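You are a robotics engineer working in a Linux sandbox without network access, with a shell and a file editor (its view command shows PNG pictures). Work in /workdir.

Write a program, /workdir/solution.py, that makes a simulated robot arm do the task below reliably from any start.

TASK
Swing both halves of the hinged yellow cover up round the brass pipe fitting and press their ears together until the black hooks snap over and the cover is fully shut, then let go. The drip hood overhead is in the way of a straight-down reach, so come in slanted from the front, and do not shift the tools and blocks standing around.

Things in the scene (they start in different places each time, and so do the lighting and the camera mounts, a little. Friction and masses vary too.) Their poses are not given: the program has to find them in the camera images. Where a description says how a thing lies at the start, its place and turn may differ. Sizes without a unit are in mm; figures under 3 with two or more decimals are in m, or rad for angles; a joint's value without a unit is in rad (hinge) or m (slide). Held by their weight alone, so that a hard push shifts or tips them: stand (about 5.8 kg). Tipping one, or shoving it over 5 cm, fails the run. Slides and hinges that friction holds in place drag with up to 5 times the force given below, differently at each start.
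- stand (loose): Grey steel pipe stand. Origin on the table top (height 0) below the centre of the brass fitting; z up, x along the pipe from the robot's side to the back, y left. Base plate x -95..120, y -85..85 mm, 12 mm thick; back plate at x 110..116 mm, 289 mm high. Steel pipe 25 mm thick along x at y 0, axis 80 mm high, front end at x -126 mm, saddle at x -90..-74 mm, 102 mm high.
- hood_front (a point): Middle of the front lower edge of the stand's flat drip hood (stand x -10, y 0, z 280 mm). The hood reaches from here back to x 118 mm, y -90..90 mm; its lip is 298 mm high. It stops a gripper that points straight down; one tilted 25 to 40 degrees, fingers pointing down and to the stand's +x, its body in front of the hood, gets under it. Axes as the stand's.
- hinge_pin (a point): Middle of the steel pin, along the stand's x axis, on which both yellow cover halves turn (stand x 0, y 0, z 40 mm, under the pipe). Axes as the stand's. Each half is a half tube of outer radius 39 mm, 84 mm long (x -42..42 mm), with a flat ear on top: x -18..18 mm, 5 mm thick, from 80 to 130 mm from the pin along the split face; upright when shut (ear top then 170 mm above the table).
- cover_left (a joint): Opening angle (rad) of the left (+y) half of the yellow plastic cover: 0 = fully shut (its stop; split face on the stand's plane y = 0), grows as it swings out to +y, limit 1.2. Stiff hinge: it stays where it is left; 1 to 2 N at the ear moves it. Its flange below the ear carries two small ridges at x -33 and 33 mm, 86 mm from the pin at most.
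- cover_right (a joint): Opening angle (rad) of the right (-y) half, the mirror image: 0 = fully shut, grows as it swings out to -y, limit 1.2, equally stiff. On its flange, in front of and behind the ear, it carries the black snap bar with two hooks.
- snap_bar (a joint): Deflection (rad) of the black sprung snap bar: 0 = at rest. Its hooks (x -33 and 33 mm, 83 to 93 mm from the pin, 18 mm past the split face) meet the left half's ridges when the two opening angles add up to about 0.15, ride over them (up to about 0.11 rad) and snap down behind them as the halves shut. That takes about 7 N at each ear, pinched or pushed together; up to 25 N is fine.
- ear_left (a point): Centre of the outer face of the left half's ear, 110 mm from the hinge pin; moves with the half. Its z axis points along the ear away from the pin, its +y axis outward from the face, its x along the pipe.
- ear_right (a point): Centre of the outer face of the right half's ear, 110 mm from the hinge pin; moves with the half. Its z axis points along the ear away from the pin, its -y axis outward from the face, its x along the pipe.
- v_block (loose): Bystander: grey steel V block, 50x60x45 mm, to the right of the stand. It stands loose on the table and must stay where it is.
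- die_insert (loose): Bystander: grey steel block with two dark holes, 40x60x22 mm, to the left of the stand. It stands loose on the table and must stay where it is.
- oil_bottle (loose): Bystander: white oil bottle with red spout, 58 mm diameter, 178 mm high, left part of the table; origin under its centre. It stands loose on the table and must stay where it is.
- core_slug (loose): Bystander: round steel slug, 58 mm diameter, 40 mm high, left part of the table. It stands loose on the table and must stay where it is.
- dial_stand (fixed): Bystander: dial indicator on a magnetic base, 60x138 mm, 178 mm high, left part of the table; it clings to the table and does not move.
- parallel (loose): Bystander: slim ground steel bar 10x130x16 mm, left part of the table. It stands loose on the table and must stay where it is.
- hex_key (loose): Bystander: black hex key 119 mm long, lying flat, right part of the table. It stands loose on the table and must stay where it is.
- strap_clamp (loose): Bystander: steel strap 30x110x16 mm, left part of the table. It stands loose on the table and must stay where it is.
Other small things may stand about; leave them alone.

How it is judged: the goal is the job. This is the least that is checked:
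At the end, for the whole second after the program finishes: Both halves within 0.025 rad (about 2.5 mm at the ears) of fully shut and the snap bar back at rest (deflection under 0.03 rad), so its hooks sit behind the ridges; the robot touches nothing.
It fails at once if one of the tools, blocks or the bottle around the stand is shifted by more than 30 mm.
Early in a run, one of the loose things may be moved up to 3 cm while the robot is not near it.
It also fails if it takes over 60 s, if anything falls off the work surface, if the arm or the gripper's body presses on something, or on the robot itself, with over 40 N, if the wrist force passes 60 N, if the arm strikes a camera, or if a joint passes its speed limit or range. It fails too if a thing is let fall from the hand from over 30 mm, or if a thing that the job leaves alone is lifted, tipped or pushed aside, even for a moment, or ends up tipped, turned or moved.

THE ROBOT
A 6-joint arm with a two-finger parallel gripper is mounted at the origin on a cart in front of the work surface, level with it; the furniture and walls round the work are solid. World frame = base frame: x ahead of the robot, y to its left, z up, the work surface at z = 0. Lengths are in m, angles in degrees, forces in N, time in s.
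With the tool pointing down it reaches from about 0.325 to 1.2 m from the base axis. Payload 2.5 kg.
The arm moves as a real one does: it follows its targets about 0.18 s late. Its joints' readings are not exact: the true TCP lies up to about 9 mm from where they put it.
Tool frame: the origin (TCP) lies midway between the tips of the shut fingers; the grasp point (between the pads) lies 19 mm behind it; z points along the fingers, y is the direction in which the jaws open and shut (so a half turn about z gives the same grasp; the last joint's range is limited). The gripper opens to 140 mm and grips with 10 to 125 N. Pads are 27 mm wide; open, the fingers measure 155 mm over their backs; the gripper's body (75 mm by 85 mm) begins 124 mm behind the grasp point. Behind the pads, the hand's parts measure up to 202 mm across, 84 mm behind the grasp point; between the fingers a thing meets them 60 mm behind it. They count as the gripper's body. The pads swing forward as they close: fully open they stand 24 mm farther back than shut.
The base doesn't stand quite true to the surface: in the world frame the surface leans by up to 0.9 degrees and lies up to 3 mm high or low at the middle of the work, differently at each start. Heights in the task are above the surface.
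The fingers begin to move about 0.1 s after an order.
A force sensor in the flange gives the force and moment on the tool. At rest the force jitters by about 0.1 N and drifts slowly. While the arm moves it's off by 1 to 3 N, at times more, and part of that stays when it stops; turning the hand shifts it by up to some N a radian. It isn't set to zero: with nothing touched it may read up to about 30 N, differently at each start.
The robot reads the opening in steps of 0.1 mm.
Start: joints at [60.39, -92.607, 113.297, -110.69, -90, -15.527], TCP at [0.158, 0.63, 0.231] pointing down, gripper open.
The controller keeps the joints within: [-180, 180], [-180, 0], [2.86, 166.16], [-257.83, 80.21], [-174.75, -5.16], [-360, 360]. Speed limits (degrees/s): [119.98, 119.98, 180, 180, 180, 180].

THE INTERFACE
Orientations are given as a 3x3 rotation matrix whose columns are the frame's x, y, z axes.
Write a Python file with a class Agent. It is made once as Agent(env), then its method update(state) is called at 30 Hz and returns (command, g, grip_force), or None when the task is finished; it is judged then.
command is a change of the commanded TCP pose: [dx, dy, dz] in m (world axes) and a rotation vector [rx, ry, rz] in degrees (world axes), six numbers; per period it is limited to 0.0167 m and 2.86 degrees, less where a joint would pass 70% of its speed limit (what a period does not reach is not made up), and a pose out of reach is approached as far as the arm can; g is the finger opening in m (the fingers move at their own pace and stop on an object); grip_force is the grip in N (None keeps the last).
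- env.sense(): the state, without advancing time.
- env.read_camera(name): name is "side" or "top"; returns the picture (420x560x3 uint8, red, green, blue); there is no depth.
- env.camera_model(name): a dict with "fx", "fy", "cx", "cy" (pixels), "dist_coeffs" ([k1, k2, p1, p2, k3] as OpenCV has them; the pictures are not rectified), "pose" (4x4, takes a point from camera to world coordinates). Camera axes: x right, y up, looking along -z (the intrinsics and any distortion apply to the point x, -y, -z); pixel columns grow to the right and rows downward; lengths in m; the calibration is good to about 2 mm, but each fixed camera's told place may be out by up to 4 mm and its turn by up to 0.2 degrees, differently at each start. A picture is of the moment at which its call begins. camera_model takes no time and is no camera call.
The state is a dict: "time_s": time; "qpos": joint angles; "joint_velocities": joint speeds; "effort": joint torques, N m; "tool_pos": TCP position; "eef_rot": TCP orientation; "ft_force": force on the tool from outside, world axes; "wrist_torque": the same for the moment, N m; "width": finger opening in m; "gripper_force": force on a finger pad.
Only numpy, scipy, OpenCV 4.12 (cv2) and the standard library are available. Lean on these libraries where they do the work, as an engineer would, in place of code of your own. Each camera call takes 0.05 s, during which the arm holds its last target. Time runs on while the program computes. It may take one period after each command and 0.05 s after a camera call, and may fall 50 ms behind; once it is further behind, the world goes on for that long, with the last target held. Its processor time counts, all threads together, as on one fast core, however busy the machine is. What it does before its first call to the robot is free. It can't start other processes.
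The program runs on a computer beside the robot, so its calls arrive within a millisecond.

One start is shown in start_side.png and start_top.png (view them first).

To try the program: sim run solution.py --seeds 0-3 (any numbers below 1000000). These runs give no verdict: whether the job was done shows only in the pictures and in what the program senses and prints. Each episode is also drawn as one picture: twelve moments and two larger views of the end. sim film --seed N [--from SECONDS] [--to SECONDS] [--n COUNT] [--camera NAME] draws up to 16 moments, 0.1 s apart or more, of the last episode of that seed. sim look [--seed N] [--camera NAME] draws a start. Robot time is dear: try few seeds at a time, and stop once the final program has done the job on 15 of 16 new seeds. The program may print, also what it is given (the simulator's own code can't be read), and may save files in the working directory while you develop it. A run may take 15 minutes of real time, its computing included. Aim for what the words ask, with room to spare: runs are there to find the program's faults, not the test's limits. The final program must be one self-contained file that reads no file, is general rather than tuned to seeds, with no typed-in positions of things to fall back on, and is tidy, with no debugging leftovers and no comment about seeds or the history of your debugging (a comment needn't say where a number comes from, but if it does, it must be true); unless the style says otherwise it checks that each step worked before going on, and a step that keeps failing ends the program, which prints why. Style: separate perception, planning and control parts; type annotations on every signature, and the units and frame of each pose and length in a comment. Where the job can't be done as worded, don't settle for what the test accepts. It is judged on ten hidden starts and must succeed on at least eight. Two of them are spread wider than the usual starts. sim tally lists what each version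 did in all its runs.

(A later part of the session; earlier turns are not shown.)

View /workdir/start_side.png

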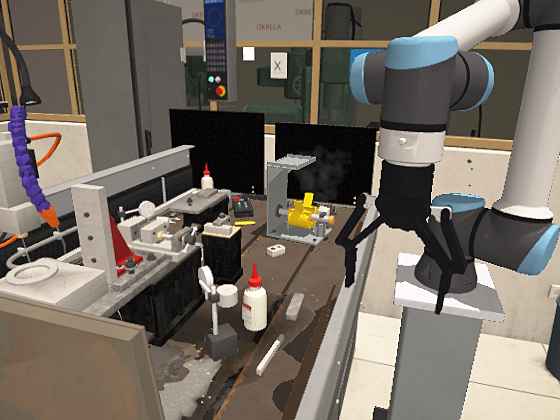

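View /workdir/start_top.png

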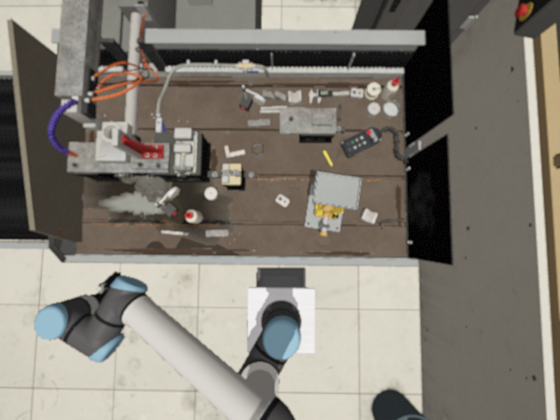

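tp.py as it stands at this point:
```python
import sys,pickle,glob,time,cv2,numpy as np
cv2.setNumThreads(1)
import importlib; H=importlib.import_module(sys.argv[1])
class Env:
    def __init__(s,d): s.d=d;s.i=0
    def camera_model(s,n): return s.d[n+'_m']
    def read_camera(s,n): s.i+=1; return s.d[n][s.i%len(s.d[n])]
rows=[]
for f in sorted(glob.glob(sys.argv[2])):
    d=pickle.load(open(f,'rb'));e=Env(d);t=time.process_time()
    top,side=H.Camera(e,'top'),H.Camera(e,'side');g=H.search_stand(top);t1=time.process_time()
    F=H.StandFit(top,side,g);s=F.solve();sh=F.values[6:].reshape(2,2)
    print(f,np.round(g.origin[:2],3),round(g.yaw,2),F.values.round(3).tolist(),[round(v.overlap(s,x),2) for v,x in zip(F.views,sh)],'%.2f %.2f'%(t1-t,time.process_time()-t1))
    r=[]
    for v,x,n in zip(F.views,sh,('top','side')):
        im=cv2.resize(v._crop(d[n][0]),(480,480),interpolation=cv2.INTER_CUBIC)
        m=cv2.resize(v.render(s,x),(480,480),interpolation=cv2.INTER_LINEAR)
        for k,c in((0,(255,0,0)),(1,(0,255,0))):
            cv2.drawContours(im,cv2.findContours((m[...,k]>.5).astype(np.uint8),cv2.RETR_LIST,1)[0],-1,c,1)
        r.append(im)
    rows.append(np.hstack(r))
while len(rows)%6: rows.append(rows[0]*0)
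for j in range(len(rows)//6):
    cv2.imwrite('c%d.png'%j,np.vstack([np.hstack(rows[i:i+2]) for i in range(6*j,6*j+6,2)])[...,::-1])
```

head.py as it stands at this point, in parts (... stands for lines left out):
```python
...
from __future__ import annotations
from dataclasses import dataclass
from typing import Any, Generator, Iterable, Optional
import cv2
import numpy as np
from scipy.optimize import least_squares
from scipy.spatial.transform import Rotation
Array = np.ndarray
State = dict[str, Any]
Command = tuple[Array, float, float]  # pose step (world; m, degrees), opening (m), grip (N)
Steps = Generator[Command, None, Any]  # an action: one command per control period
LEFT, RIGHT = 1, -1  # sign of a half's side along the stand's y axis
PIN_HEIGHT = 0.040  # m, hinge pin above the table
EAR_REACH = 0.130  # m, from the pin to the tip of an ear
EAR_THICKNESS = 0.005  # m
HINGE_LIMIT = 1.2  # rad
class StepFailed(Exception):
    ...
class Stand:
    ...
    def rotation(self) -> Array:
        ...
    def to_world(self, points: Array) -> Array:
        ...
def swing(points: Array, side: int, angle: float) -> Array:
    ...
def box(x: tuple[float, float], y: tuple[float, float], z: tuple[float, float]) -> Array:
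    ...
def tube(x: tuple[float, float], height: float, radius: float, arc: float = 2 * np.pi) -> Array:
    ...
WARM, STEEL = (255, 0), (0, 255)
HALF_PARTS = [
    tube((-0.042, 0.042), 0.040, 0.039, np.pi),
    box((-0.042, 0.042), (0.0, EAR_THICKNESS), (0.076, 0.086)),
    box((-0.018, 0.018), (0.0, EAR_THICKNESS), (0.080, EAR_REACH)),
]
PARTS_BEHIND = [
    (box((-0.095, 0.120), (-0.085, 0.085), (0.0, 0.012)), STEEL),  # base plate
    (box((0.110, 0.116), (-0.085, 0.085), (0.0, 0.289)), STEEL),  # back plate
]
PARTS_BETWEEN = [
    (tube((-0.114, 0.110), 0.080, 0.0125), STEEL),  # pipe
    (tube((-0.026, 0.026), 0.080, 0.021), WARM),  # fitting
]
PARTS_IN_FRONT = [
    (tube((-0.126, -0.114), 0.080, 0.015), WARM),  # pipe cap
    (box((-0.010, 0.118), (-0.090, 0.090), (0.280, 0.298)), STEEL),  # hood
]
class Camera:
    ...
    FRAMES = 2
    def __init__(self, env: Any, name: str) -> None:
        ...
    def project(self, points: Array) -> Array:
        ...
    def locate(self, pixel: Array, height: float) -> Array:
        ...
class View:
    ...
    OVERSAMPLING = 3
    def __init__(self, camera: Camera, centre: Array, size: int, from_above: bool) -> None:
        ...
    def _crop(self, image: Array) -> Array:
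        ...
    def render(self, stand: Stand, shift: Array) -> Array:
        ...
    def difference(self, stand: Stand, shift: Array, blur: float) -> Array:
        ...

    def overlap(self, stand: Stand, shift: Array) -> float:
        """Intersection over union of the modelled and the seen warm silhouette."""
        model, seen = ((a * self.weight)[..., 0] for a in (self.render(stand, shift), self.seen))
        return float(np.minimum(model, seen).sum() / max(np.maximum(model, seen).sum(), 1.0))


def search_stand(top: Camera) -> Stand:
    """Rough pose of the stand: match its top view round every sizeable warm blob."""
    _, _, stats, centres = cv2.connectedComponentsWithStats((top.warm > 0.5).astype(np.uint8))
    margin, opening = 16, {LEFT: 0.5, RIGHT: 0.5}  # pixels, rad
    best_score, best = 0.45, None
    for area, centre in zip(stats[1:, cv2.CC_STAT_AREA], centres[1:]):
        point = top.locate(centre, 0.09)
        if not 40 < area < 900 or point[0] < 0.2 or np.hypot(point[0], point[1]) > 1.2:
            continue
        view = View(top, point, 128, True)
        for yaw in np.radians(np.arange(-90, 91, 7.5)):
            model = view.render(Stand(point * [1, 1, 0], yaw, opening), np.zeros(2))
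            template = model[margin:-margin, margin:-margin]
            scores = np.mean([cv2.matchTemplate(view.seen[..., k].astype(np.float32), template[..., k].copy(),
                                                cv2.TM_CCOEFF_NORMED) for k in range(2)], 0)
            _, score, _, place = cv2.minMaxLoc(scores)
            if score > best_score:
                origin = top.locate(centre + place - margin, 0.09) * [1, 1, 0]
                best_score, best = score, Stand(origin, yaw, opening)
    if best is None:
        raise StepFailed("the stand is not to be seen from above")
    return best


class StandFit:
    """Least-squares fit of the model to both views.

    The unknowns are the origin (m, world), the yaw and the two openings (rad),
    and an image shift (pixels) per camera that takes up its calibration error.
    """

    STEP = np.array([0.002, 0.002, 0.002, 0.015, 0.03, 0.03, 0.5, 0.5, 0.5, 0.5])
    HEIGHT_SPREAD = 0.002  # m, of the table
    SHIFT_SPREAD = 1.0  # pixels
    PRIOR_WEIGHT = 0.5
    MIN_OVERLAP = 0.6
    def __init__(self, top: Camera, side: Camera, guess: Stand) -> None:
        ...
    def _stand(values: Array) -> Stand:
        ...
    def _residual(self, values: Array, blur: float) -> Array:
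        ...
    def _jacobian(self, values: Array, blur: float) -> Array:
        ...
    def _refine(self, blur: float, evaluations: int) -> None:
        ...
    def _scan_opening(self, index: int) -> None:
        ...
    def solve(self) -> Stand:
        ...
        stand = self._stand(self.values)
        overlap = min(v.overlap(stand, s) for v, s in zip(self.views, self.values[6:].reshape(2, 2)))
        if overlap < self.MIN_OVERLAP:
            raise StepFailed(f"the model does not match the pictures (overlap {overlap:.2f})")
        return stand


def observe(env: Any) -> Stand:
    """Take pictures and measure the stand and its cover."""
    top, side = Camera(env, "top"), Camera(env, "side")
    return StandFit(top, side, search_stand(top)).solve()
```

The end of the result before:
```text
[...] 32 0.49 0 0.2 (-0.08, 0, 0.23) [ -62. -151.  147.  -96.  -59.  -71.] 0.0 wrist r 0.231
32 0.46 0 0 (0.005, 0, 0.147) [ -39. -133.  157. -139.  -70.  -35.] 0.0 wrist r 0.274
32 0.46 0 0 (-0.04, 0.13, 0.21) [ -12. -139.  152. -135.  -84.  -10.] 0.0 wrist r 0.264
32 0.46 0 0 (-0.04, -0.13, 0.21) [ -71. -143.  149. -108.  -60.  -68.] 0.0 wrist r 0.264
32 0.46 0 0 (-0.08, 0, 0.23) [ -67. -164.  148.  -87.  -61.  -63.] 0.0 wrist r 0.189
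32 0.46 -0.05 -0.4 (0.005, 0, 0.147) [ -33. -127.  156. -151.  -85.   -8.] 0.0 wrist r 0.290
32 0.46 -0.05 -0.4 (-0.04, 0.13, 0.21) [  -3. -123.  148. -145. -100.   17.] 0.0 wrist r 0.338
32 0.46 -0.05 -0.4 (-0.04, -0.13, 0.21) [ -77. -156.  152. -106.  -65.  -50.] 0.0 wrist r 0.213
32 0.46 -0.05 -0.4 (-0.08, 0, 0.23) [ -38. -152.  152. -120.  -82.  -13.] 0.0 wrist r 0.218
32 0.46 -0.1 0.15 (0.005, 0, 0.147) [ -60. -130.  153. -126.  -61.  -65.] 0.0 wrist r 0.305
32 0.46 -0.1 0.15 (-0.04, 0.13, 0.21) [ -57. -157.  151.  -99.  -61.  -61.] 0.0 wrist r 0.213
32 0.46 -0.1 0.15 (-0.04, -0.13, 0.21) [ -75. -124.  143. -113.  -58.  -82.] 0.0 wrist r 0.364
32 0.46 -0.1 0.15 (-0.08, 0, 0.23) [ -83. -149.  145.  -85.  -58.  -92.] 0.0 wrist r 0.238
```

```bash
cd /workdir; python - <<'E'
s=open('head.py').read()
s=s.replace('''def search_stand(top: Camera) -> Stand:
    """Rough pose of the stand: match its top view round every sizeable warm blob."""''','''def search_stand(top: Camera, last: Optional[Stand] = None) -> Stand:
    """Rough pose of the stand: match its top view round every sizeable warm blob,
    or only round those close to where it was last seen."""''')
s=s.replace('''            continue
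        view =''','''            continue
        if last is not None and np.linalg.norm((point - last.origin)[:2]) > 0.09:
            continue
        view =''')
s=s.replace('def observe(env: Any) -> Stand','def observe(env: Any, last: Optional[Stand]) -> Stand').replace('search_stand(top)).solve','search_stand(top, last)).solve')
s=s.replace("MIN_OVERLAP = 0.6","MIN_OVERLAP = 0.45")
s+='''

# -------------------------------------------------------------------- planning

TILT = np.radians(30)  # of the fingers from straight down, towards the stand's +x
PUSH_ABOVE = 0.38  # rad: a half that is open wider than this is pushed up before the pinch
PUSH_TO = 0.22  # rad
JAWS_OPEN = 0.140  # m
FINGER_THICKNESS = 0.0075  # m
WORK_X = 0.006  # m, stand frame: TCP position at which the slanted pads cover the ears
EAR_OVERLAP = 0.023  # m, of the TCP below an ear's tip


@dataclass(frozen=True)
class Pose:
    """A pose of the TCP."""

    position: Array  # m, world
    rotation: Rotation  # tool to world


def hand_pose(stand: Stand, point: Iterable[float], tilt: float = TILT) -> Pose:
    """TCP at a point (m, stand frame), slanted by `tilt` (rad), with the jaws across the pipe."""
    along, across = np.array([np.sin(tilt), 0.0, -np.cos(tilt)]), np.array([0.0, -1.0, 0.0])
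    axes = np.stack([np.cross(across, along), across, along], 1)
    return Pose(stand.to_world(np.array(point, float)), Rotation.from_matrix(stand.rotation @ axes))


def lookout_pose(stand: Stand) -> Pose:
    """Well in front of the hood and nearly upright: safe if the stand has moved, and out of view."""
    return hand_pose(stand, (-0.115, 0.0, 0.260), np.radians(10))


def hover_pose(stand: Stand, y: float = 0.0) -> Pose:
    """Above the ears and in front of the hood, at `y` (m, stand frame); free to move sideways."""
    return hand_pose(stand, (-0.040, y, 0.205))


def pinch_pose(stand: Stand) -> Pose:
    """Pads on the upper part of the shut ears, clear of the hooks."""
    return hand_pose(stand, (WORK_X, 0.0, PIN_HEIGHT + EAR_REACH - EAR_OVERLAP))


def push_point(side: int, angle: float, gap: float = 0.0) -> Array:
    """TCP (m, stand frame) with the shut fingers `gap` (m) outside the tip of an ear at `angle` (rad)."""
    tip = swing(np.array([[WORK_X, EAR_THICKNESS, EAR_REACH]]), side, angle)[0]
    return tip + [0.0, side * (FINGER_THICKNESS + gap), -EAR_OVERLAP]


@dataclass(frozen=True)
class Push:
    """The paths for swinging one half up."""

    entry: list[Pose]  # down beside the ear
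    sweep: list[Pose]  # along the arc of the ear's tip
    exit: list[Pose]  # off the ear and up


def plan_push(stand: Stand, side: int) -> Push:
    """Swing a half from where it is to PUSH_TO with the back of a finger."""
    start = push_point(side, stand.opening[side], gap=0.024)
    arc = [push_point(side, angle) for angle in np.linspace(stand.opening[side], PUSH_TO, 8)]
    clear = push_point(side, PUSH_TO, gap=0.010)
    return Push(entry=[hover_pose(stand, start[1]), hand_pose(stand, start)],
                sweep=[hand_pose(stand, point) for point in arc],
                exit=[hand_pose(stand, clear), hover_pose(stand, clear[1])])


# --------------------------------------------------------------------- control

PERIOD = 1 / 30  # s
GRIP = 22.0  # N: enough for the snap and the hinge's drag, within what the cover takes
SHUT_WIDTH = 2 * EAR_THICKNESS + 0.0015  # m: the jaws get this close only if both halves are shut


class Arm:
    """Motion primitives, each a generator of commands."""

    TURN_SPEED = np.radians(40)  # rad/s
    RAMP_TIME = 0.25  # s

    def __init__(self, state: State) -> None:
        self.state = state
        self.target = self.pose  # the commanded pose
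        self.opening = float(state["width"])  # m, commanded
        self.force_zero = np.array(state["ft_force"])  # N, world

    @property
    def pose(self) -> Pose:
        """The measured pose of the TCP."""
        return Pose(np.array(self.state["tool_pos"]), Rotation.from_matrix(self.state["eef_rot"]))

    @property
    def force(self) -> Array:
        """Force on the tool (N, world) since the last tare."""
        return self.state["ft_force"] - self.force_zero

    def step_to(self, pose: Pose) -> Command:
        """The command that takes the commanded pose to `pose`."""
        turn = (pose.rotation * self.target.rotation.inv()).as_rotvec(degrees=True)
        step = np.r_[pose.position - self.target.position, turn]
        self.target = pose
        return step, self.opening, GRIP

    def hold(self, duration: float) -> Steps:
        for _ in range(round(duration / PERIOD)):
            yield self.step_to(self.target)

    def settle(self) -> Steps:
        """Wait until the arm has caught up with its target."""
        yield from self.hold(0.2)
        for _ in range(30):
            if np.abs(self.state["joint_velocities"]).max() < 0.6:  # degrees/s
                break
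            yield self.step_to(self.target)

    def tare(self) -> Steps:
        """Zero the force; the arm must be at rest and touch nothing."""
        readings = []
        for _ in range(3):
            yield self.step_to(self.target)
            readings.append(self.state["ft_force"])
        self.force_zero = np.mean(readings, 0)

    def follow(self, path: list[Pose], speed: float, force_limit: float) -> Steps:
        """Move through the poses at `speed` (m/s), turning evenly to the last one's orientation.
        Returns False if the force passed `force_limit` (N), which stops the move."""
        points = np.array([self.target.position] + [pose.position for pose in path])
        lengths = np.r_[0.0, np.cumsum(np.linalg.norm(np.diff(points, axis=0), axis=1) + 1e-9)]
        start = self.target.rotation
        turn = (path[-1].rotation * start.inv()).as_rotvec()
        periods = int(max(lengths[-1] / speed, np.linalg.norm(turn) / self.TURN_SPEED) / PERIOD) + 1
        rates = np.convolve(np.ones(periods), np.ones(round(self.RAMP_TIME / PERIOD)))
        for share in np.cumsum(rates) / rates.sum():
            if np.linalg.norm(self.force) > force_limit:
                yield self.step_to(Pose(self.pose.position, self.target.rotation))
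                return False
            position = np.array([np.interp(share * lengths[-1], lengths, axis) for axis in points.T])
            yield self.step_to(Pose(position, Rotation.from_rotvec(share * turn) * start))
        return True

    def travel(self, path: list[Pose], speed: float) -> Steps:
        """Move through free space, pose by pose, check the arrival and tare."""
        for pose in path:
            if not (yield from self.follow([pose], speed, force_limit=20.0)):
                raise StepFailed("the hand met an obstacle")
        for _ in range(3):
            yield from self.settle()
            if np.linalg.norm(self.pose.position - path[-1].position) < 0.002:
                yield from self.tare()
                return
            self.target = self.pose  # the controller dropped part of the motion
            yield from self.follow(path[-1:], speed / 2, force_limit=20.0)
        raise StepFailed("the arm does not reach its pose")

    def set_jaws(self, opening: float) -> Steps:
        """Move the free jaws to `opening` (m)."""
        self.opening = opening
        for _ in range(90):
            if abs(self.state["width"] - opening) < 0.003:
                return
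            yield self.step_to(self.target)
        raise StepFailed("the jaws are blocked")

    def pinch(self, across: Array) -> Steps:
        """Shut the jaws on the ears and return the width (m) at which they stop.

        A half that reaches its stop first would drag the stand along, so the hand yields
        to the force along `across` (unit vector, world) and the jaws wait for it.
        """
        widths: list[float] = []
        for _ in range(round(10.0 / PERIOD)):
            force, width = float(self.force @ across), self.state["width"]
            if np.linalg.norm(self.force) > 35.0:
                raise StepFailed("the pinch loads the wrist too much")
            excess = force - np.clip(force, -2.0, 2.0)  # N
            drift = np.clip(0.0012 * excess, -0.012, 0.012)  # m/s
            rate = (0.040 if width > 0.045 else 0.018) * np.clip(1.5 - abs(force) / 8.0, 0.0, 1.0)  # m/s
            self.opening = max(self.opening - rate * PERIOD, 0.0)
            yield self.step_to(Pose(self.target.position + across * drift * PERIOD, self.target.rotation))
            widths.append(width)
            if self.opening == 0.0 and abs(force) < 4.0 and np.ptp(widths[-12:]) < 0.00025:
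                break
        return self.state["width"]


# ------------------------------------------------------------------------ task


class Agent:
    """Runs the job: look, push the halves up, pinch, let go, check."""

    ATTEMPTS = 3
    SHUT_IN_PICTURE = 0.10  # rad: the cameras cannot tell smaller openings from none

    def __init__(self, env: Any) -> None:
        cv2.setNumThreads(1)
        self.env = env
        self.arm = Arm(env.sense())
        self.stand: Optional[Stand] = None
        self.job = self.run()

    def update(self, state: State) -> Optional[Command]:
        self.arm.state = state
        return next(self.job, None)

    def run(self) -> Steps:
        try:
            yield from self.approach()
            yield from self.shut_cover()
            print("Done: the cover is shut and latched.")
        except StepFailed as failure:
            print(f"Stopped: {failure}.")
        yield from self.arm.settle()

    def look(self) -> Steps:
        """Measure the stand afresh."""
        for attempt in range(1, self.ATTEMPTS + 1):
            try:
                self.stand = observe(self.env, self.stand)
                return
            except StepFailed:
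                if attempt == self.ATTEMPTS:
                    raise
                yield from self.arm.hold(0.3)

    def approach(self) -> Steps:
        """Go to the stand, and measure it again from there, as it may have been moved."""
        yield from self.look()
        self.arm.opening = 0.0
        yield from self.arm.travel([lookout_pose(self.stand)], 0.28)
        yield from self.look()
        yield from self.arm.travel([hover_pose(self.stand)], 0.12)

    def shut_cover(self) -> Steps:
        for _ in range(self.ATTEMPTS):
            yield from self.raise_halves()
            width = yield from self.pinch_ears()
            yield from self.look()
            widest = max(self.stand.opening.values())
            if width < SHUT_WIDTH and widest < self.SHUT_IN_PICTURE:
                return
            print(f"Not shut: the jaws stopped at {width * 1000:.1f} mm, a half is open by {widest:.2f} rad.")
        raise StepFailed("the cover does not latch")

    def raise_halves(self) -> Steps:
        """Push the halves up until both ears fit well between the open jaws."""
        for attempt in range(self.ATTEMPTS + 1):
            sides = [side for side in (LEFT, RIGHT) if self.stand.opening[side] > PUSH_ABOVE]
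            if not sides:
                return
            if attempt == self.ATTEMPTS:
                raise StepFailed("a half does not swing up")
            yield from self.arm.set_jaws(0.0)
            for side in sides:
                push = plan_push(self.stand, side)
                yield from self.arm.travel(push.entry, 0.15)
                yield from self.arm.follow(push.sweep, 0.06, force_limit=22.0)
                yield from self.arm.hold(0.15)
                yield from self.arm.follow(push.exit, 0.10, force_limit=35.0)
            yield from self.arm.travel([hover_pose(self.stand)], 0.15)
            yield from self.look()

    def pinch_ears(self) -> Steps:
        """Press the ears together, let go and back off. Returns the pinched width (m)."""
        yield from self.arm.set_jaws(JAWS_OPEN)
        yield from self.arm.travel([hover_pose(self.stand), pinch_pose(self.stand)], 0.08)
        width = yield from self.arm.pinch(self.stand.rotation[:, 1])
        yield from self.arm.set_jaws(0.090)
        yield from self.arm.travel([hover_pose(self.stand)], 0.10)
        return width
'''
open('solution.py','w').write(s)
E
cat > hooks.py <<'E'


import pickle as _p, os as _o
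_A=Agent; _obs=observe; _LOG=[]; _PIC=[]
class _E:
    def __init__(s,e): s.e=e; s.d={}
    def camera_model(s,n): s.d[n+'_m']=s.e.camera_model(n); s.d[n]=[]; return s.d[n+'_m']
    def read_camera(s,n): s.d[n].append(s.e.read_camera(n)); return s.d[n][-1]
_solve=StandFit.solve
def _s(self):
    try: return _solve(self)
    finally: print('  fit',self.values.round(3).tolist(),[round(v.overlap(self._stand(self.values),x),2) for v,x in zip(self.views,self.values[6:].reshape(2,2))])
StandFit.solve=_s
def observe(env,last):
    e=_E(env); print('look t=%.1f'%env.sense()['time_s'],end='')
    try: return _obs(e,last)
    finally: _PIC.append(e.d)
class Agent(_A):
    def update(s,st):
        r=_A.update(s,st); g=s.job; nm=[]
        while g is not None and getattr(g,'gi_frame',None): nm.append(g.gi_code.co_name); g=g.gi_yieldfrom
        if s.stand is not None:
            R=s.stand.rotation
            _LOG.append((st['time_s'],'/'.join(nm[2:]),(st['tool_pos']-s.stand.origin)@R,s.arm.force@R,st['width'],s.arm.opening,st['gripper_force'],st['qpos']))
        if r is None:
            k='%.4f'%_PIC[0]['top_m']['pose'][0,3]; print('log',k,'widths',[round(b[4]*1000,1) for a,b in zip(_LOG,_LOG[1:]) if a[1].endswith('/pinch') and not b[1].endswith('/pinch')])
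            _p.dump(_LOG,open('/workdir/logs/%s.log'%k,'wb'))
            for i,d in enumerate(_PIC): _p.dump(d,open('/workdir/logs/%s_%d.pkl'%(k,i),'wb'))
        return r
E
cat > show.py <<'E'
import pickle,sys,numpy as np
np.set_printoptions(suppress=True,linewidth=200)
L=pickle.load(open('logs/%s.log'%sys.argv[1],'rb'))
for l in L[::int(sys.argv[3])]:
    if sys.argv[2] in l[1]: print('%.2f'%l[0],l[1][-22:],(l[2]*1000).round(1),l[3].round(1),'w %.1f g %.1f f %.1f'%(l[4]*1000,l[5]*1000,l[6]))
E
mkdir -p logs; cat solution.py hooks.py > dev.py; sim run dev.py --seeds 0 --film
```

```text
seed 0: ran (30.58 s, 1.18 s of it while the program computed)
  peaks (forces smoothed over 0.04 s; joint_speed as a share of its limit): {'wrist_N': 17.09, 'joint_speed': 0.38}
  printed:
    look t=0.0  fit [0.557, -0.151, -0.001, -0.497, 0.605, 0.836, 0.158, -0.234, -0.035, 0.979] [0.78, 0.82]
    look t=4.1  fit [0.558, -0.154, -0.002, -0.49, 0.615, 0.831, -0.326, 0.538, 0.173, 0.973] [0.74, 0.82]
    look t=18.8  fit [0.557, -0.152, -0.0, -0.504, 0.2, 0.24, -0.088, 0.398, 0.42, 1.358] [0.64, 0.86]
    look t=28.6  fit [0.557, -0.149, 0.0, -0.511, -0.01, -0.009, 0.269, 0.248, 0.663, 1.474] [0.61, 0.85]
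    Done: the cover is shut and latched.
    log 0.3926 widths [8.4]
seed 0 drawn, picture: /workdir/pics/film_13_0.png
1 run
```

View /workdir/pics/film_13_0.png

```bash
cd /workdir; python show.py 0.3926 raise 6; python show.py 0.3926 pinch 3; OMP_NUM_THREADS=1 python tp.py solution 'logs/0.3926_*.pkl'
```

View /workdir/c0.png

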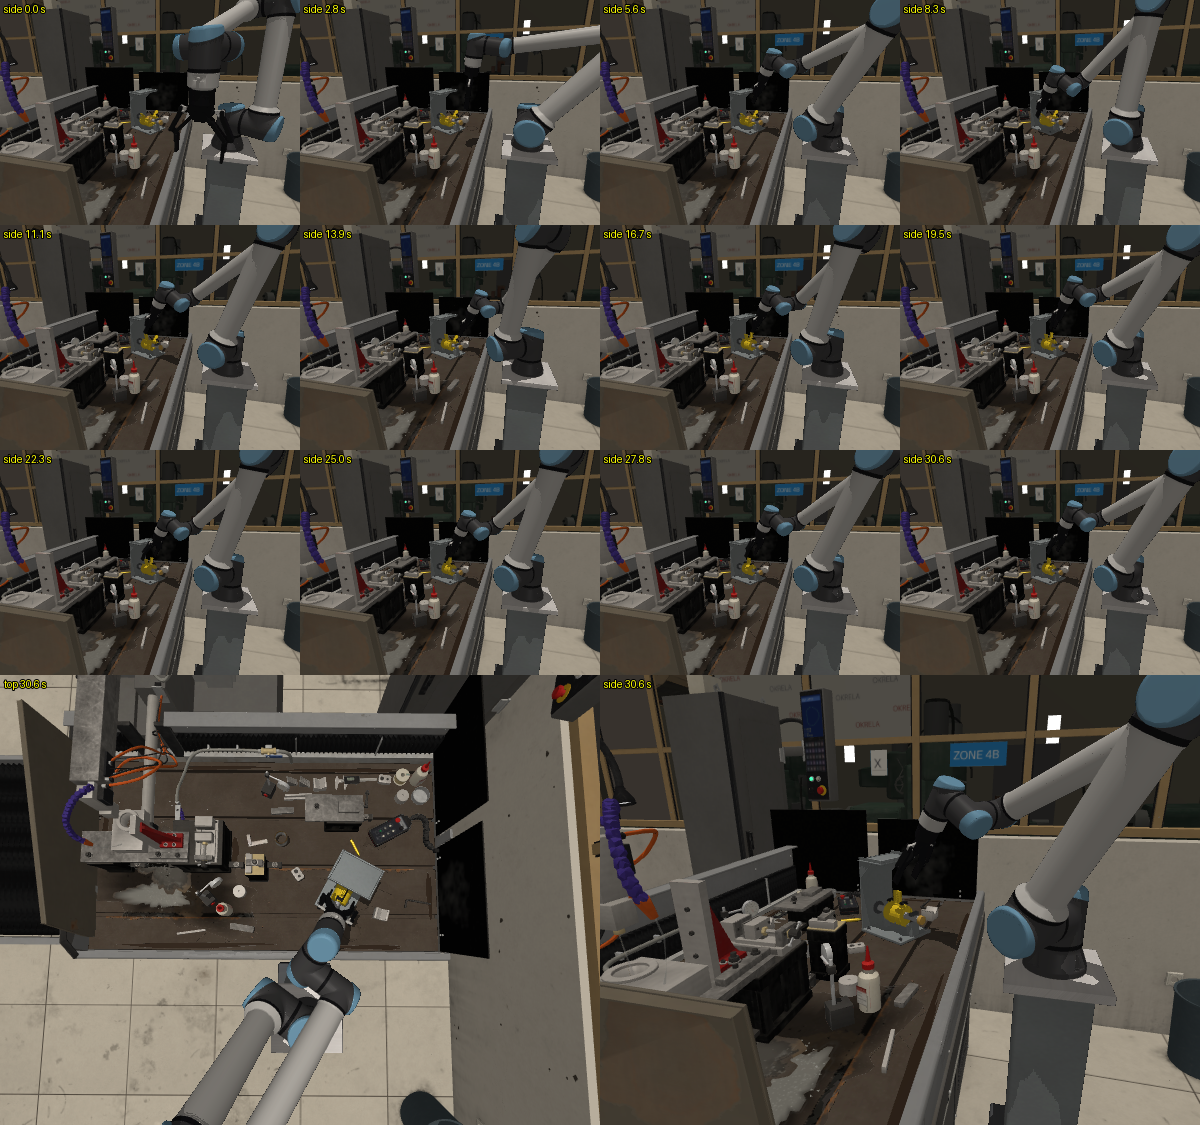

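```text
6.42 e_halves/travel/follow [-40.    1.2 205. ] [-0.5 -1.2  0.1] w 0.0 g 0.0 f 0.0
6.62 e_halves/travel/follow [-39.9  14.5 205. ] [-0.5 -1.4  0.8] w 0.0 g 0.0 f 0.0
6.83 e_halves/travel/follow [-39.8  39.9 205. ] [ 1.3 -0.3  0.5] w 0.0 g 0.0 f 0.0
7.03 e_halves/travel/follow [-39.8  68.3 205. ] [ 0.9 -1.4  0. ] w 0.0 g 0.0 f 0.0
7.22 e_halves/travel/follow [-39.8  94.8 205. ] [0.4 0.4 0.2] w 0.0 g 0.0 f 0.0
7.42 e_halves/travel/follow [-39.3 107.8 204. ] [-0.6 -0.2  0.5] w 0.0 g 0.0 f 0.0
7.62 e_halves/travel/follow [-32.7 110.2 192.4] [-0.6  0.1 -0.2] w 0.0 g 0.0 f 0.0
7.83 e_halves/travel/follow [-20.5 110.6 169.8] [-0.2  0.2  0.3] w 0.0 g 0.0 f 0.0
8.03 e_halves/travel/follow [ -7.  110.6 144.9] [-0.   0.1 -0.5] w 0.0 g 0.0 f 0.0
8.22 ves/travel/settle/hold [  2.6 110.5 126.4] [-0.4 -0.4  1. ] w 0.0 g 0.0 f 0.0
8.43 e_halves/travel/settle [  5.5 110.5 121.2] [-0.1 -0.7  0.9] w 0.0 g 0.0 f 0.0
8.62 ise_halves/travel/tare [  5.9 110.6 120.4] [ 0.2 -0.5  0.7] w 0.0 g 0.0 f 0.0
8.82 raise_halves/follow [  6.  110.1 120.3] [-0.2  0.6 -0.3] w 0.0 g 0.0 f 0.0
9.03 raise_halves/follow [  6.  104.6 120.3] [-0.1 -0.4  0.2] w 0.0 g 0.0 f 0.0
9.22 raise_halves/follow [  6.   94.  120.3] [-0.4 -0.3 -0.6] w 0.0 g 0.0 f 0.0
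9.43 raise_halves/follow [  6.2  83.8 123.8] [-2.6  7.8  5.4] w -0.0 g 0.0 f 3.9
9.62 raise_halves/follow [  6.5  73.8 130. ] [-3.3  9.9  9.1] w -0.0 g 0.0 f 4.4
9.82 raise_halves/follow [  6.6  63.2 135.5] [-2.4  8.1  8.1] w -0.0 g 0.0 f 3.7
10.03 raise_halves/follow [  6.6  52.1 139.9] [-2.9  6.7  4.9] w -0.0 g 0.0 f 2.9
10.22 raise_halves/hold [  6.5  43.9 142.6] [-0.9  4.6  4.8] w -0.0 g 0.0 f 2.3
10.43 raise_halves/follow [  6.4  41.9 143.3] [1.1 3.4 3.7] w -0.0 g 0.0 f 1.6
10.62 raise_halves/follow [  5.2  47.  143.7] [ 1.3  0.1 -0.3] w -0.0 g 0.0 f 0.0
10.82 raise_halves/follow [ -2.6  50.2 154.4] [ 0.7 -1.  -0.5] w -0.0 g 0.0 f 0.0
11.03 raise_halves/follow [-13.5  50.7 169.3] [ 0.9 -0.5 -0. ] w -0.0 g 0.0 f 0.0
11.22 raise_halves/follow [-24.9  50.7 184.9] [ 0.1  0.4 -0.5] w -0.0 g 0.0 f 0.0
11.43 e_halves/travel/follow [-34.9  50.8 198.5] [ 0.8 -0.6 -1.7] w -0.0 g 0.0 f 0.0
11.62 e_halves/travel/follow [-39.1  48.4 204. ] [-0.3  0.6  0.5] w -0.0 g 0.0 f 0.0
11.82 e_halves/travel/follow [-39.8  32.  204.9] [-0.5  0.1  0.2] w -0.0 g 0.0 f 0.0
12.03 e_halves/travel/follow [-39.8   4.9 205. ] [ 0.7 -0.5 -1. ] w -0.0 g 0.0 f 0.0
12.22 e_halves/travel/follow [-39.8 -24.2 205. ] [0.  0.5 0.6] w -0.0 g 0.0 f 0.0
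12.43 e_halves/travel/follow [-39.8 -53.6 204.9] [-0.5  1.1 -0.6] w -0.0 g 0.0 f 0.0
12.62 e_halves/travel/follow [-39.8 -83.  204.9] [-0.5  0.4 -0.5] w -0.0 g 0.0 f 0.0
12.82 e_halves/travel/follow [ -39.8 -111.2  204.9] [ 0.4 -0.3 -0.2] w -0.0 g 0.0 f 0.0
13.03 e_halves/travel/follow [ -39.6 -127.1  204.6] [ 0.6 -0.8  0.2] w -0.0 g 0.0 f 0.0
13.22 e_halves/travel/follow [ -35.1 -130.5  194.8] [-0.2 -0.6  0.7] w -0.0 g 0.0 f 0.0
13.43 e_halves/travel/follow [ -24.8 -131.1  171.7] [-0.6  1.4  0.9] w -0.0 g 0.0 f 0.0
13.62 e_halves/travel/follow [ -13.  -131.2  145.2] [-0.2 -0.7 -1.2] w -0.0 g 0.0 f 0.0
13.82 e_halves/travel/follow [  -1.7 -131.1  119.2] [-0.7 -0.6 -0.9] w -0.0 g 0.0 f 0.0
14.03 ves/travel/settle/hold [   4.4 -130.9  104.4] [-0.2  0.  -0.8] w -0.0 g 0.0 f 0.0
14.22 e_halves/travel/settle [   5.7 -130.9  101.4] [-0.4  0.5  0.1] w -0.0 g 0.0 f 0.0
14.43 raise_halves/follow [   6.  -130.9  101. ] [ 0.1 -0.  -0. ] w -0.0 g 0.0 f 0.0
14.62 raise_halves/follow [   6. -130.  101.] [ 0.4 -0.9 -0.5] w -0.0 g 0.0 f 0.0
14.82 raise_halves/follow [   6.  -123.3  101. ] [-0.1 -0.4  0. ] w -0.0 g 0.0 f 0.0
15.03 raise_halves/follow [   6.  -112.5  101.1] [ 0.1 -0.4 -0.9] w -0.0 g 0.0 f 0.0
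15.22 raise_halves/follow [   6.  -102.9  106.2] [ 0.4  0.2 -0.2] w -0.0 g 0.0 f 0.0
15.43 raise_halves/follow [  6.1 -94.5 114.1] [ 0. -6.  1.] w -0.0 g 0.0 f 3.1
15.62 raise_halves/follow [  6.4 -85.5 121.8] [-2.1 -7.8  5. ] w -0.0 g 0.0 f 4.5
15.82 raise_halves/follow [  6.6 -75.8 128.8] [ -7.  -11.1   9.3] w -0.0 g 0.0 f 5.5
16.02 raise_halves/follow [  6.8 -65.4 134.8] [ -4.1 -10.3  10.6] w -0.0 g 0.0 f 4.9
16.23 raise_halves/follow [  6.9 -54.3 139.6] [-0.4 -6.3  7. ] w -0.0 g 0.0 f 3.3
16.43 raise_halves/hold [  6.8 -45.1 142.7] [-0.1 -6.4  6.8] w -0.0 g 0.0 f 3.0
16.62 raise_halves/follow [  6.8 -42.  143.7] [ 1.3 -4.8  5.6] w -0.0 g 0.0 f 2.7
16.82 raise_halves/follow [  5.7 -45.9 143.1] [ 1.3  0.8 -0.6] w -0.0 g 0.0 f 0.0
17.02 raise_halves/follow [ -1.  -50.  152.1] [0.2 0.2 0.8] w -0.0 g 0.0 f 0.0
17.23 raise_halves/follow [-11.6 -50.7 166.8] [ 1.2 -0.5 -0.9] w -0.0 g 0.0 f 0.0
17.43 raise_halves/follow [-23.  -50.8 182.3] [-0.  -0.2 -1.4] w -0.0 g 0.0 f 0.0
17.62 raise_halves/follow [-33.6 -50.8 196.7] [-0.3  0.8 -1.5] w -0.0 g 0.0 f 0.0
17.82 e_halves/travel/follow [-38.7 -49.6 203.7] [0.2 0.  0.1] w -0.0 g 0.0 f 0.0
18.02 e_halves/travel/follow [-39.7 -36.8 204.8] [ 0.5 -0.8 -0.4] w -0.0 g 0.0 f 0.0
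18.23 e_halves/travel/follow [-39.9 -14.5 205. ] [ 0.5 -1.5 -0.5] w -0.0 g 0.0 f 0.0
18.43 ves/travel/settle/hold [-40.   -2.6 205. ] [-0.  -0.1  0.5] w -0.0 g 0.0 f 0.0
18.62 e_halves/travel/settle [-40.   -0.3 205. ] [ 0.3  0.1 -0.4] w -0.0 g 0.0 f 0.0
19.32 pinch_ears/set_jaws [-38.   -2.5 203.3] [ 0.3  0.  -0.3] w -0.0 g 140.0 f 0.0
19.42 pinch_ears/set_jaws [-38.   -2.5 203.3] [ 0.3 -0.2  0.1] w 14.1 g 140.0 f 0.0
19.52 pinch_ears/set_jaws [-38.   -2.5 203.3] [ 0.2 -0.   0.1] w 39.0 g 140.0 f 0.0
19.62 pinch_ears/set_jaws [-38.   -2.5 203.3] [0.2 0.  0.1] w 64.0 g 140.0 f 0.0
19.72 pinch_ears/set_jaws [-38.   -2.5 203.3] [ 0.  -0.1  0.3] w 88.9 g 140.0 f 0.0
19.82 pinch_ears/set_jaws [-38.   -2.5 203.3] [ 0.  -0.2  0.3] w 114.0 g 140.0 f 0.0
19.92 nch_ears/travel/follow [-38.   -2.5 203.3] [ 0.1 -0.1  0.1] w 138.3 g 140.0 f 0.0
20.02 nch_ears/travel/follow [-38.   -2.5 203.3] [ 0.2  0.1 -0.5] w 139.9 g 140.0 f 0.0
20.12 nch_ears/travel/follow [-38.3  -2.1 203.6] [ 0.1  0.2 -0.1] w 139.9 g 140.0 f 0.0
20.22 nch_ears/travel/follow [-38.9  -1.4 204.1] [-0.  -0.4 -0.1] w 139.9 g 140.0 f 0.0
20.32 nch_ears/travel/follow [-39.4  -0.6 204.5] [ 0.5 -0.  -0. ] w 139.9 g 140.0 f 0.0
20.42 nch_ears/travel/follow [-39.   -0.2 203.9] [ 0.5 -0.  -0. ] w 139.9 g 140.0 f 0.0
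20.52 nch_ears/travel/follow [-37.   -0.1 201.5] [-0.2 -0.2  0.4] w 139.9 g 140.0 f 0.0
20.62 nch_ears/travel/follow [-33.6  -0.  197.2] [ 0.6  0.7 -0.4] w 139.9 g 140.0 f 0.0
20.72 nch_ears/travel/follow [-29.3  -0.  191.7] [ 0.1  0.3 -0.5] w 139.9 g 140.0 f 0.0
20.82 nch_ears/travel/follow [-24.6  -0.  185.8] [-0.5 -0.6  0. ] w 139.9 g 140.0 f 0.0
20.92 nch_ears/travel/follow [-19.8  -0.  179.7] [-0.7 -0.5 -1.5] w 139.9 g 140.0 f 0.0
21.02 nch_ears/travel/follow [-14.9  -0.  173.5] [-0.4  0.5  0.2] w 139.9 g 140.0 f 0.0
21.12 nch_ears/travel/follow [ -9.9  -0.  167.3] [ 0.2  0.8 -0.1] w 139.9 g 140.0 f 0.0
21.22 nch_ears/travel/follow [ -5.   -0.  161.1] [1.5 0.4 1.1] w 139.9 g 140.0 f 0.0
21.32 nch_ears/travel/follow [ -0.6  -0.  155.4] [-1.2  0.9 -0.6] w 139.9 g 140.0 f 0.0
21.42 ars/travel/settle/hold [  2.8  -0.  151. ] [0.3 1.3 0.2] w 139.9 g 140.0 f 0.0
21.52 ars/travel/settle/hold [  4.6  -0.  148.6] [-0.1  0.4 -0.7] w 139.9 g 140.0 f 0.0
21.62 nch_ears/travel/settle [  5.5  -0.  147.6] [ 0.1  0.5 -0.8] w 139.9 g 140.0 f 0.0
21.72 pinch_ears/travel/tare [  5.8  -0.  147.2] [ 0.4  0.6 -0.7] w 139.9 g 140.0 f 0.0
21.82 pinch_ears/pinch [  5.9   0.  147.1] [ 0.1 -0.   0.1] w 139.9 g 138.7 f 0.0
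21.92 pinch_ears/pinch [  6.   0. 147.] [-0.1 -0.4  0.5] w 139.9 g 134.7 f 0.0
22.02 pinch_ears/pinch [  6.   0. 147.] [ 0.1 -0.3  0.1] w 136.2 g 130.7 f 0.0
22.12 pinch_ears/pinch [  6.   0. 147.] [ 0.1 -0.4  0.2] w 132.1 g 126.7 f 0.0
22.22 pinch_ears/pinch [  6.   0. 147.] [ 0.  -0.3  0.3] w 128.1 g 122.7 f 0.0
22.32 pinch_ears/pinch [  6.   0. 147.] [-0.2 -0.2  0.3] w 124.2 g 118.7 f 0.0
22.42 pinch_ears/pinch [  6.   0. 147.] [-0.  -0.3  0.3] w 120.1 g 114.7 f 0.0
22.52 pinch_ears/pinch [  6.   0. 147.] [-0.3 -0.   0.3] w 116.1 g 110.7 f 0.0
22.62 pinch_ears/pinch [  6.   0. 147.] [ 0.  -0.2  0.2] w 112.2 g 106.7 f 0.0
22.72 pinch_ears/pinch [  6.   0. 147.] [ 0.  -0.4  0.3] w 108.1 g 102.7 f 0.0
22.82 pinch_ears/pinch [  6.   0. 147.] [ 0.1  0.1 -0.2] w 104.1 g 98.7 f 0.0
22.92 pinch_ears/pinch [  6.   0. 147.] [ 0.  -0.2  0.1] w 100.2 g 94.7 f 0.0
23.02 pinch_ears/pinch [  6.   0. 147.] [ 0.1 -0.3  0.4] w 96.1 g 90.7 f 0.0
23.12 pinch_ears/pinch [  6.  -0. 147.] [ 0.2 -0.3  0.1] w 92.1 g 86.7 f 0.0
23.22 pinch_ears/pinch [  6.   0. 147.] [-0.1 -0.2  0.1] w 88.2 g 82.7 f 0.0
23.32 pinch_ears/pinch [  6.   0. 147.] [-0.  -0.2  0.3] w 84.1 g 78.7 f 0.0
23.42 pinch_ears/pinch [  6.   0. 147.] [-0.2 -0.3  0.2] w 80.1 g 74.7 f 0.0
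23.52 pinch_ears/pinch [  6.   0. 147.] [-0.3 -0.2  0.2] w 76.2 g 70.7 f 0.0
23.62 pinch_ears/pinch [  6.1  -0.3 147.2] [-2.8 -5.6  3.6] w 72.3 g 67.1 f 2.3
23.72 pinch_ears/pinch [  6.3  -0.5 147.4] [-2.1 -5.7  4.5] w 68.4 g 64.0 f 2.3
23.82 pinch_ears/pinch [  6.4  -0.5 147.6] [-4.1 -1.6  7.3] w 65.4 g 60.3 f 4.3
23.92 pinch_ears/pinch [  6.5  -0.7 147.7] [-3.3 -1.8  7.6] w 61.9 g 56.3 f 4.3
24.02 pinch_ears/pinch [  6.5  -0.8 147.8] [-3.  -1.4  7.1] w 58.0 g 52.3 f 4.2
24.12 pinch_ears/pinch [  6.6  -0.9 147.8] [-2.2 -1.2  7.3] w 54.0 g 48.3 f 4.1
24.22 pinch_ears/pinch [  6.6  -0.9 147.8] [-1.8 -1.2  7.2] w 49.9 g 44.3 f 4.0
24.32 pinch_ears/pinch [  6.6  -0.9 147.8] [-1.7 -1.4  6.8] w 45.9 g 40.3 f 3.9
24.42 pinch_ears/pinch [  6.6  -0.9 147.8] [-1.4 -1.4  6.9] w 42.0 g 38.5 f 3.8
24.52 pinch_ears/pinch [  6.6  -0.9 147.8] [-1.6 -1.5  7.2] w 39.3 g 36.7 f 3.8
24.62 pinch_ears/pinch [  6.6  -0.9 147.8] [-1.8 -1.1  7. ] w 37.5 g 34.9 f 3.8
24.72 pinch_ears/pinch [  6.6  -0.9 147.8] [-1.8 -1.5  6.8] w 35.7 g 33.1 f 3.7
24.82 pinch_ears/pinch [  6.6  -0.9 147.8] [-1.9 -1.5  7. ] w 33.9 g 31.3 f 3.7
24.92 pinch_ears/pinch [  6.6  -0.9 147.8] [-1.6 -1.4  6.7] w 32.1 g 29.5 f 3.6
25.02 pinch_ears/pinch [  6.6  -0.9 147.8] [-1.8 -1.1  6.9] w 30.3 g 27.7 f 3.6
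25.12 pinch_ears/pinch [  6.6  -0.9 147.8] [-1.4 -1.7  6.8] w 28.5 g 25.9 f 3.6
25.22 pinch_ears/pinch [  6.6  -1.  147.9] [-5.1 -1.7 10.3] w 26.8 g 24.1 f 7.4
25.32 pinch_ears/pinch [  6.7  -1.  148. ] [-7.4 -1.7 12.3] w 25.1 g 22.3 f 7.8
25.42 pinch_ears/pinch [  6.7  -0.9 148.1] [-6.7 -1.4 11.9] w 23.2 g 20.5 f 6.7
25.52 pinch_ears/pinch [  6.7  -0.9 148. ] [-2.9 -1.3  8. ] w 21.4 g 18.7 f 4.5
25.62 pinch_ears/pinch [  6.7  -0.9 148. ] [-2.9 -1.6  9.3] w 19.6 g 16.9 f 4.8
25.72 pinch_ears/pinch [  6.6  -0.9 147.8] [ 0.1 -1.2  1.9] w 17.7 g 15.1 f 0.6
25.82 pinch_ears/pinch [  6.2  -0.9 147.3] [ 0.4 -1.4  2.1] w 15.8 g 13.3 f 0.9
25.92 pinch_ears/pinch [  6.1  -0.9 147.1] [-0.  -1.2  0.7] w 13.9 g 11.5 f 0.1
26.02 pinch_ears/pinch [  6.1  -0.9 147.2] [-0.9 -1.1  2.7] w 12.3 g 9.7 f 1.9
26.12 pinch_ears/pinch [  6.1  -0.7 147.2] [-1.9  2.9  4.3] w 10.7 g 7.9 f 5.4
26.22 pinch_ears/pinch [  6.1  -0.6 147.3] [-4.4  0.8  5.8] w 9.1 g 6.1 f 15.9
26.32 pinch_ears/pinch [  6.1  -0.7 147.3] [-5.1  0.2  6.5] w 8.4 g 4.3 f 21.6
26.42 pinch_ears/pinch [  6.1  -0.7 147.3] [-5.   0.4  6.5] w 8.4 g 2.5 f 21.6
26.52 pinch_ears/pinch [  6.1  -0.7 147.3] [-5.4  0.5  6.6] w 8.4 g 0.7 f 21.6
26.62 pinch_ears/pinch [  6.1  -0.6 147.3] [-5.1  0.5  6.4] w 8.4 g 0.0 f 21.6
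26.72 pinch_ears/set_jaws [  6.1  -0.6 147.3] [-5.   0.6  6.6] w 8.4 g 90.0 f 21.6
26.82 pinch_ears/set_jaws [  6.   -0.7 147.2] [ 0.1 -2.3  0.7] w 14.4 g 90.0 f 0.0
26.92 pinch_ears/set_jaws [  6.   -0.8 147. ] [ 0.1 -1.5  0.5] w 39.1 g 90.0 f 0.0
27.02 pinch_ears/set_jaws [  6.   -0.8 147. ] [ 0.3 -1.5  0.9] w 64.0 g 90.0 f 0.0
27.12 nch_ears/travel/follow [  6.   -0.8 147. ] [ 0.  -1.3  0.3] w 88.3 g 90.0 f 0.0
27.22 nch_ears/travel/follow [  5.9  -0.9 147.1] [ 0.1 -1.4  0.2] w 90.0 g 90.0 f 0.0
27.32 nch_ears/travel/follow [  5.   -0.9 148.1] [ 0.8 -0.7 -0.8] w 90.0 g 90.0 f 0.0
27.42 nch_ears/travel/follow [  2.5  -0.8 151.2] [ 0.6 -0.7  0.6] w 90.0 g 90.0 f 0.0
27.52 nch_ears/travel/follow [ -1.6  -0.7 156.5] [0.7 0.3 0.7] w 90.0 g 90.0 f 0.0
27.62 nch_ears/travel/follow [ -6.8  -0.6 163.3] [-0.1 -0.4  0.4] w 90.0 g 90.0 f 0.0
27.72 nch_ears/travel/follow [-12.5  -0.5 170.5] [ 0.1 -0.5 -0.3] w 90.0 g 90.0 f 0.0
27.82 nch_ears/travel/follow [-18.4  -0.4 178. ] [ 0.3 -0.3  0.2] w 90.0 g 90.0 f 0.0
27.92 nch_ears/travel/follow [-24.3  -0.3 185.5] [ 1.2 -1.4 -0.1] w 90.0 g 90.0 f 0.0
28.02 nch_ears/travel/follow [-30.1  -0.2 192.8] [ 0.6 -0.1  0.5] w 90.0 g 90.0 f 0.0
28.12 ars/travel/settle/hold [-34.7  -0.1 198.8] [-0.6 -0.7  1. ] w 90.0 g 90.0 f 0.0
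28.22 ars/travel/settle/hold [-37.7  -0.  202.4] [-0.9 -0.9  0.2] w 90.0 g 90.0 f 0.0
28.32 nch_ears/travel/settle [-39.1  -0.  204.1] [-0.3 -0.7  0.4] w 90.0 g 90.0 f 0.0
28.42 nch_ears/travel/settle [-39.6  -0.  204.7] [ 0.1 -0.7  0.9] w 90.0 g 90.0 f 0.0
28.52 pinch_ears/travel/tare [-39.9  -0.  204.9] [ 0.8 -1.   0.4] w 90.0 g 90.0 f 0.0
logs/0.3926_0.pkl [ 0.559 -0.149] -0.52 [0.557, -0.151, -0.001, -0.497, 0.605, 0.836, 0.158, -0.234, -0.035, 0.979] [0.78, 0.82] 1.15 0.92
logs/0.3926_1.pkl [ 0.559 -0.149] -0.52 [0.558, -0.154, -0.002, -0.49, 0.615, 0.831, -0.326, 0.538, 0.173, 0.973] [0.74, 0.82] 1.14 0.92
logs/0.3926_2.pkl [ 0.562 -0.156] -0.39 [0.557, -0.152, -0.0, -0.504, 0.2, 0.24, -0.088, 0.398, 0.42, 1.358] [0.64, 0.86] 1.08 0.87
logs/0.3926_3.pkl [ 0.558 -0.15 ] -0.52 [0.557, -0.149, 0.0, -0.511, -0.01, -0.009, 0.269, 0.248, 0.663, 1.474] [0.61, 0.85] 1.11 1.04
```

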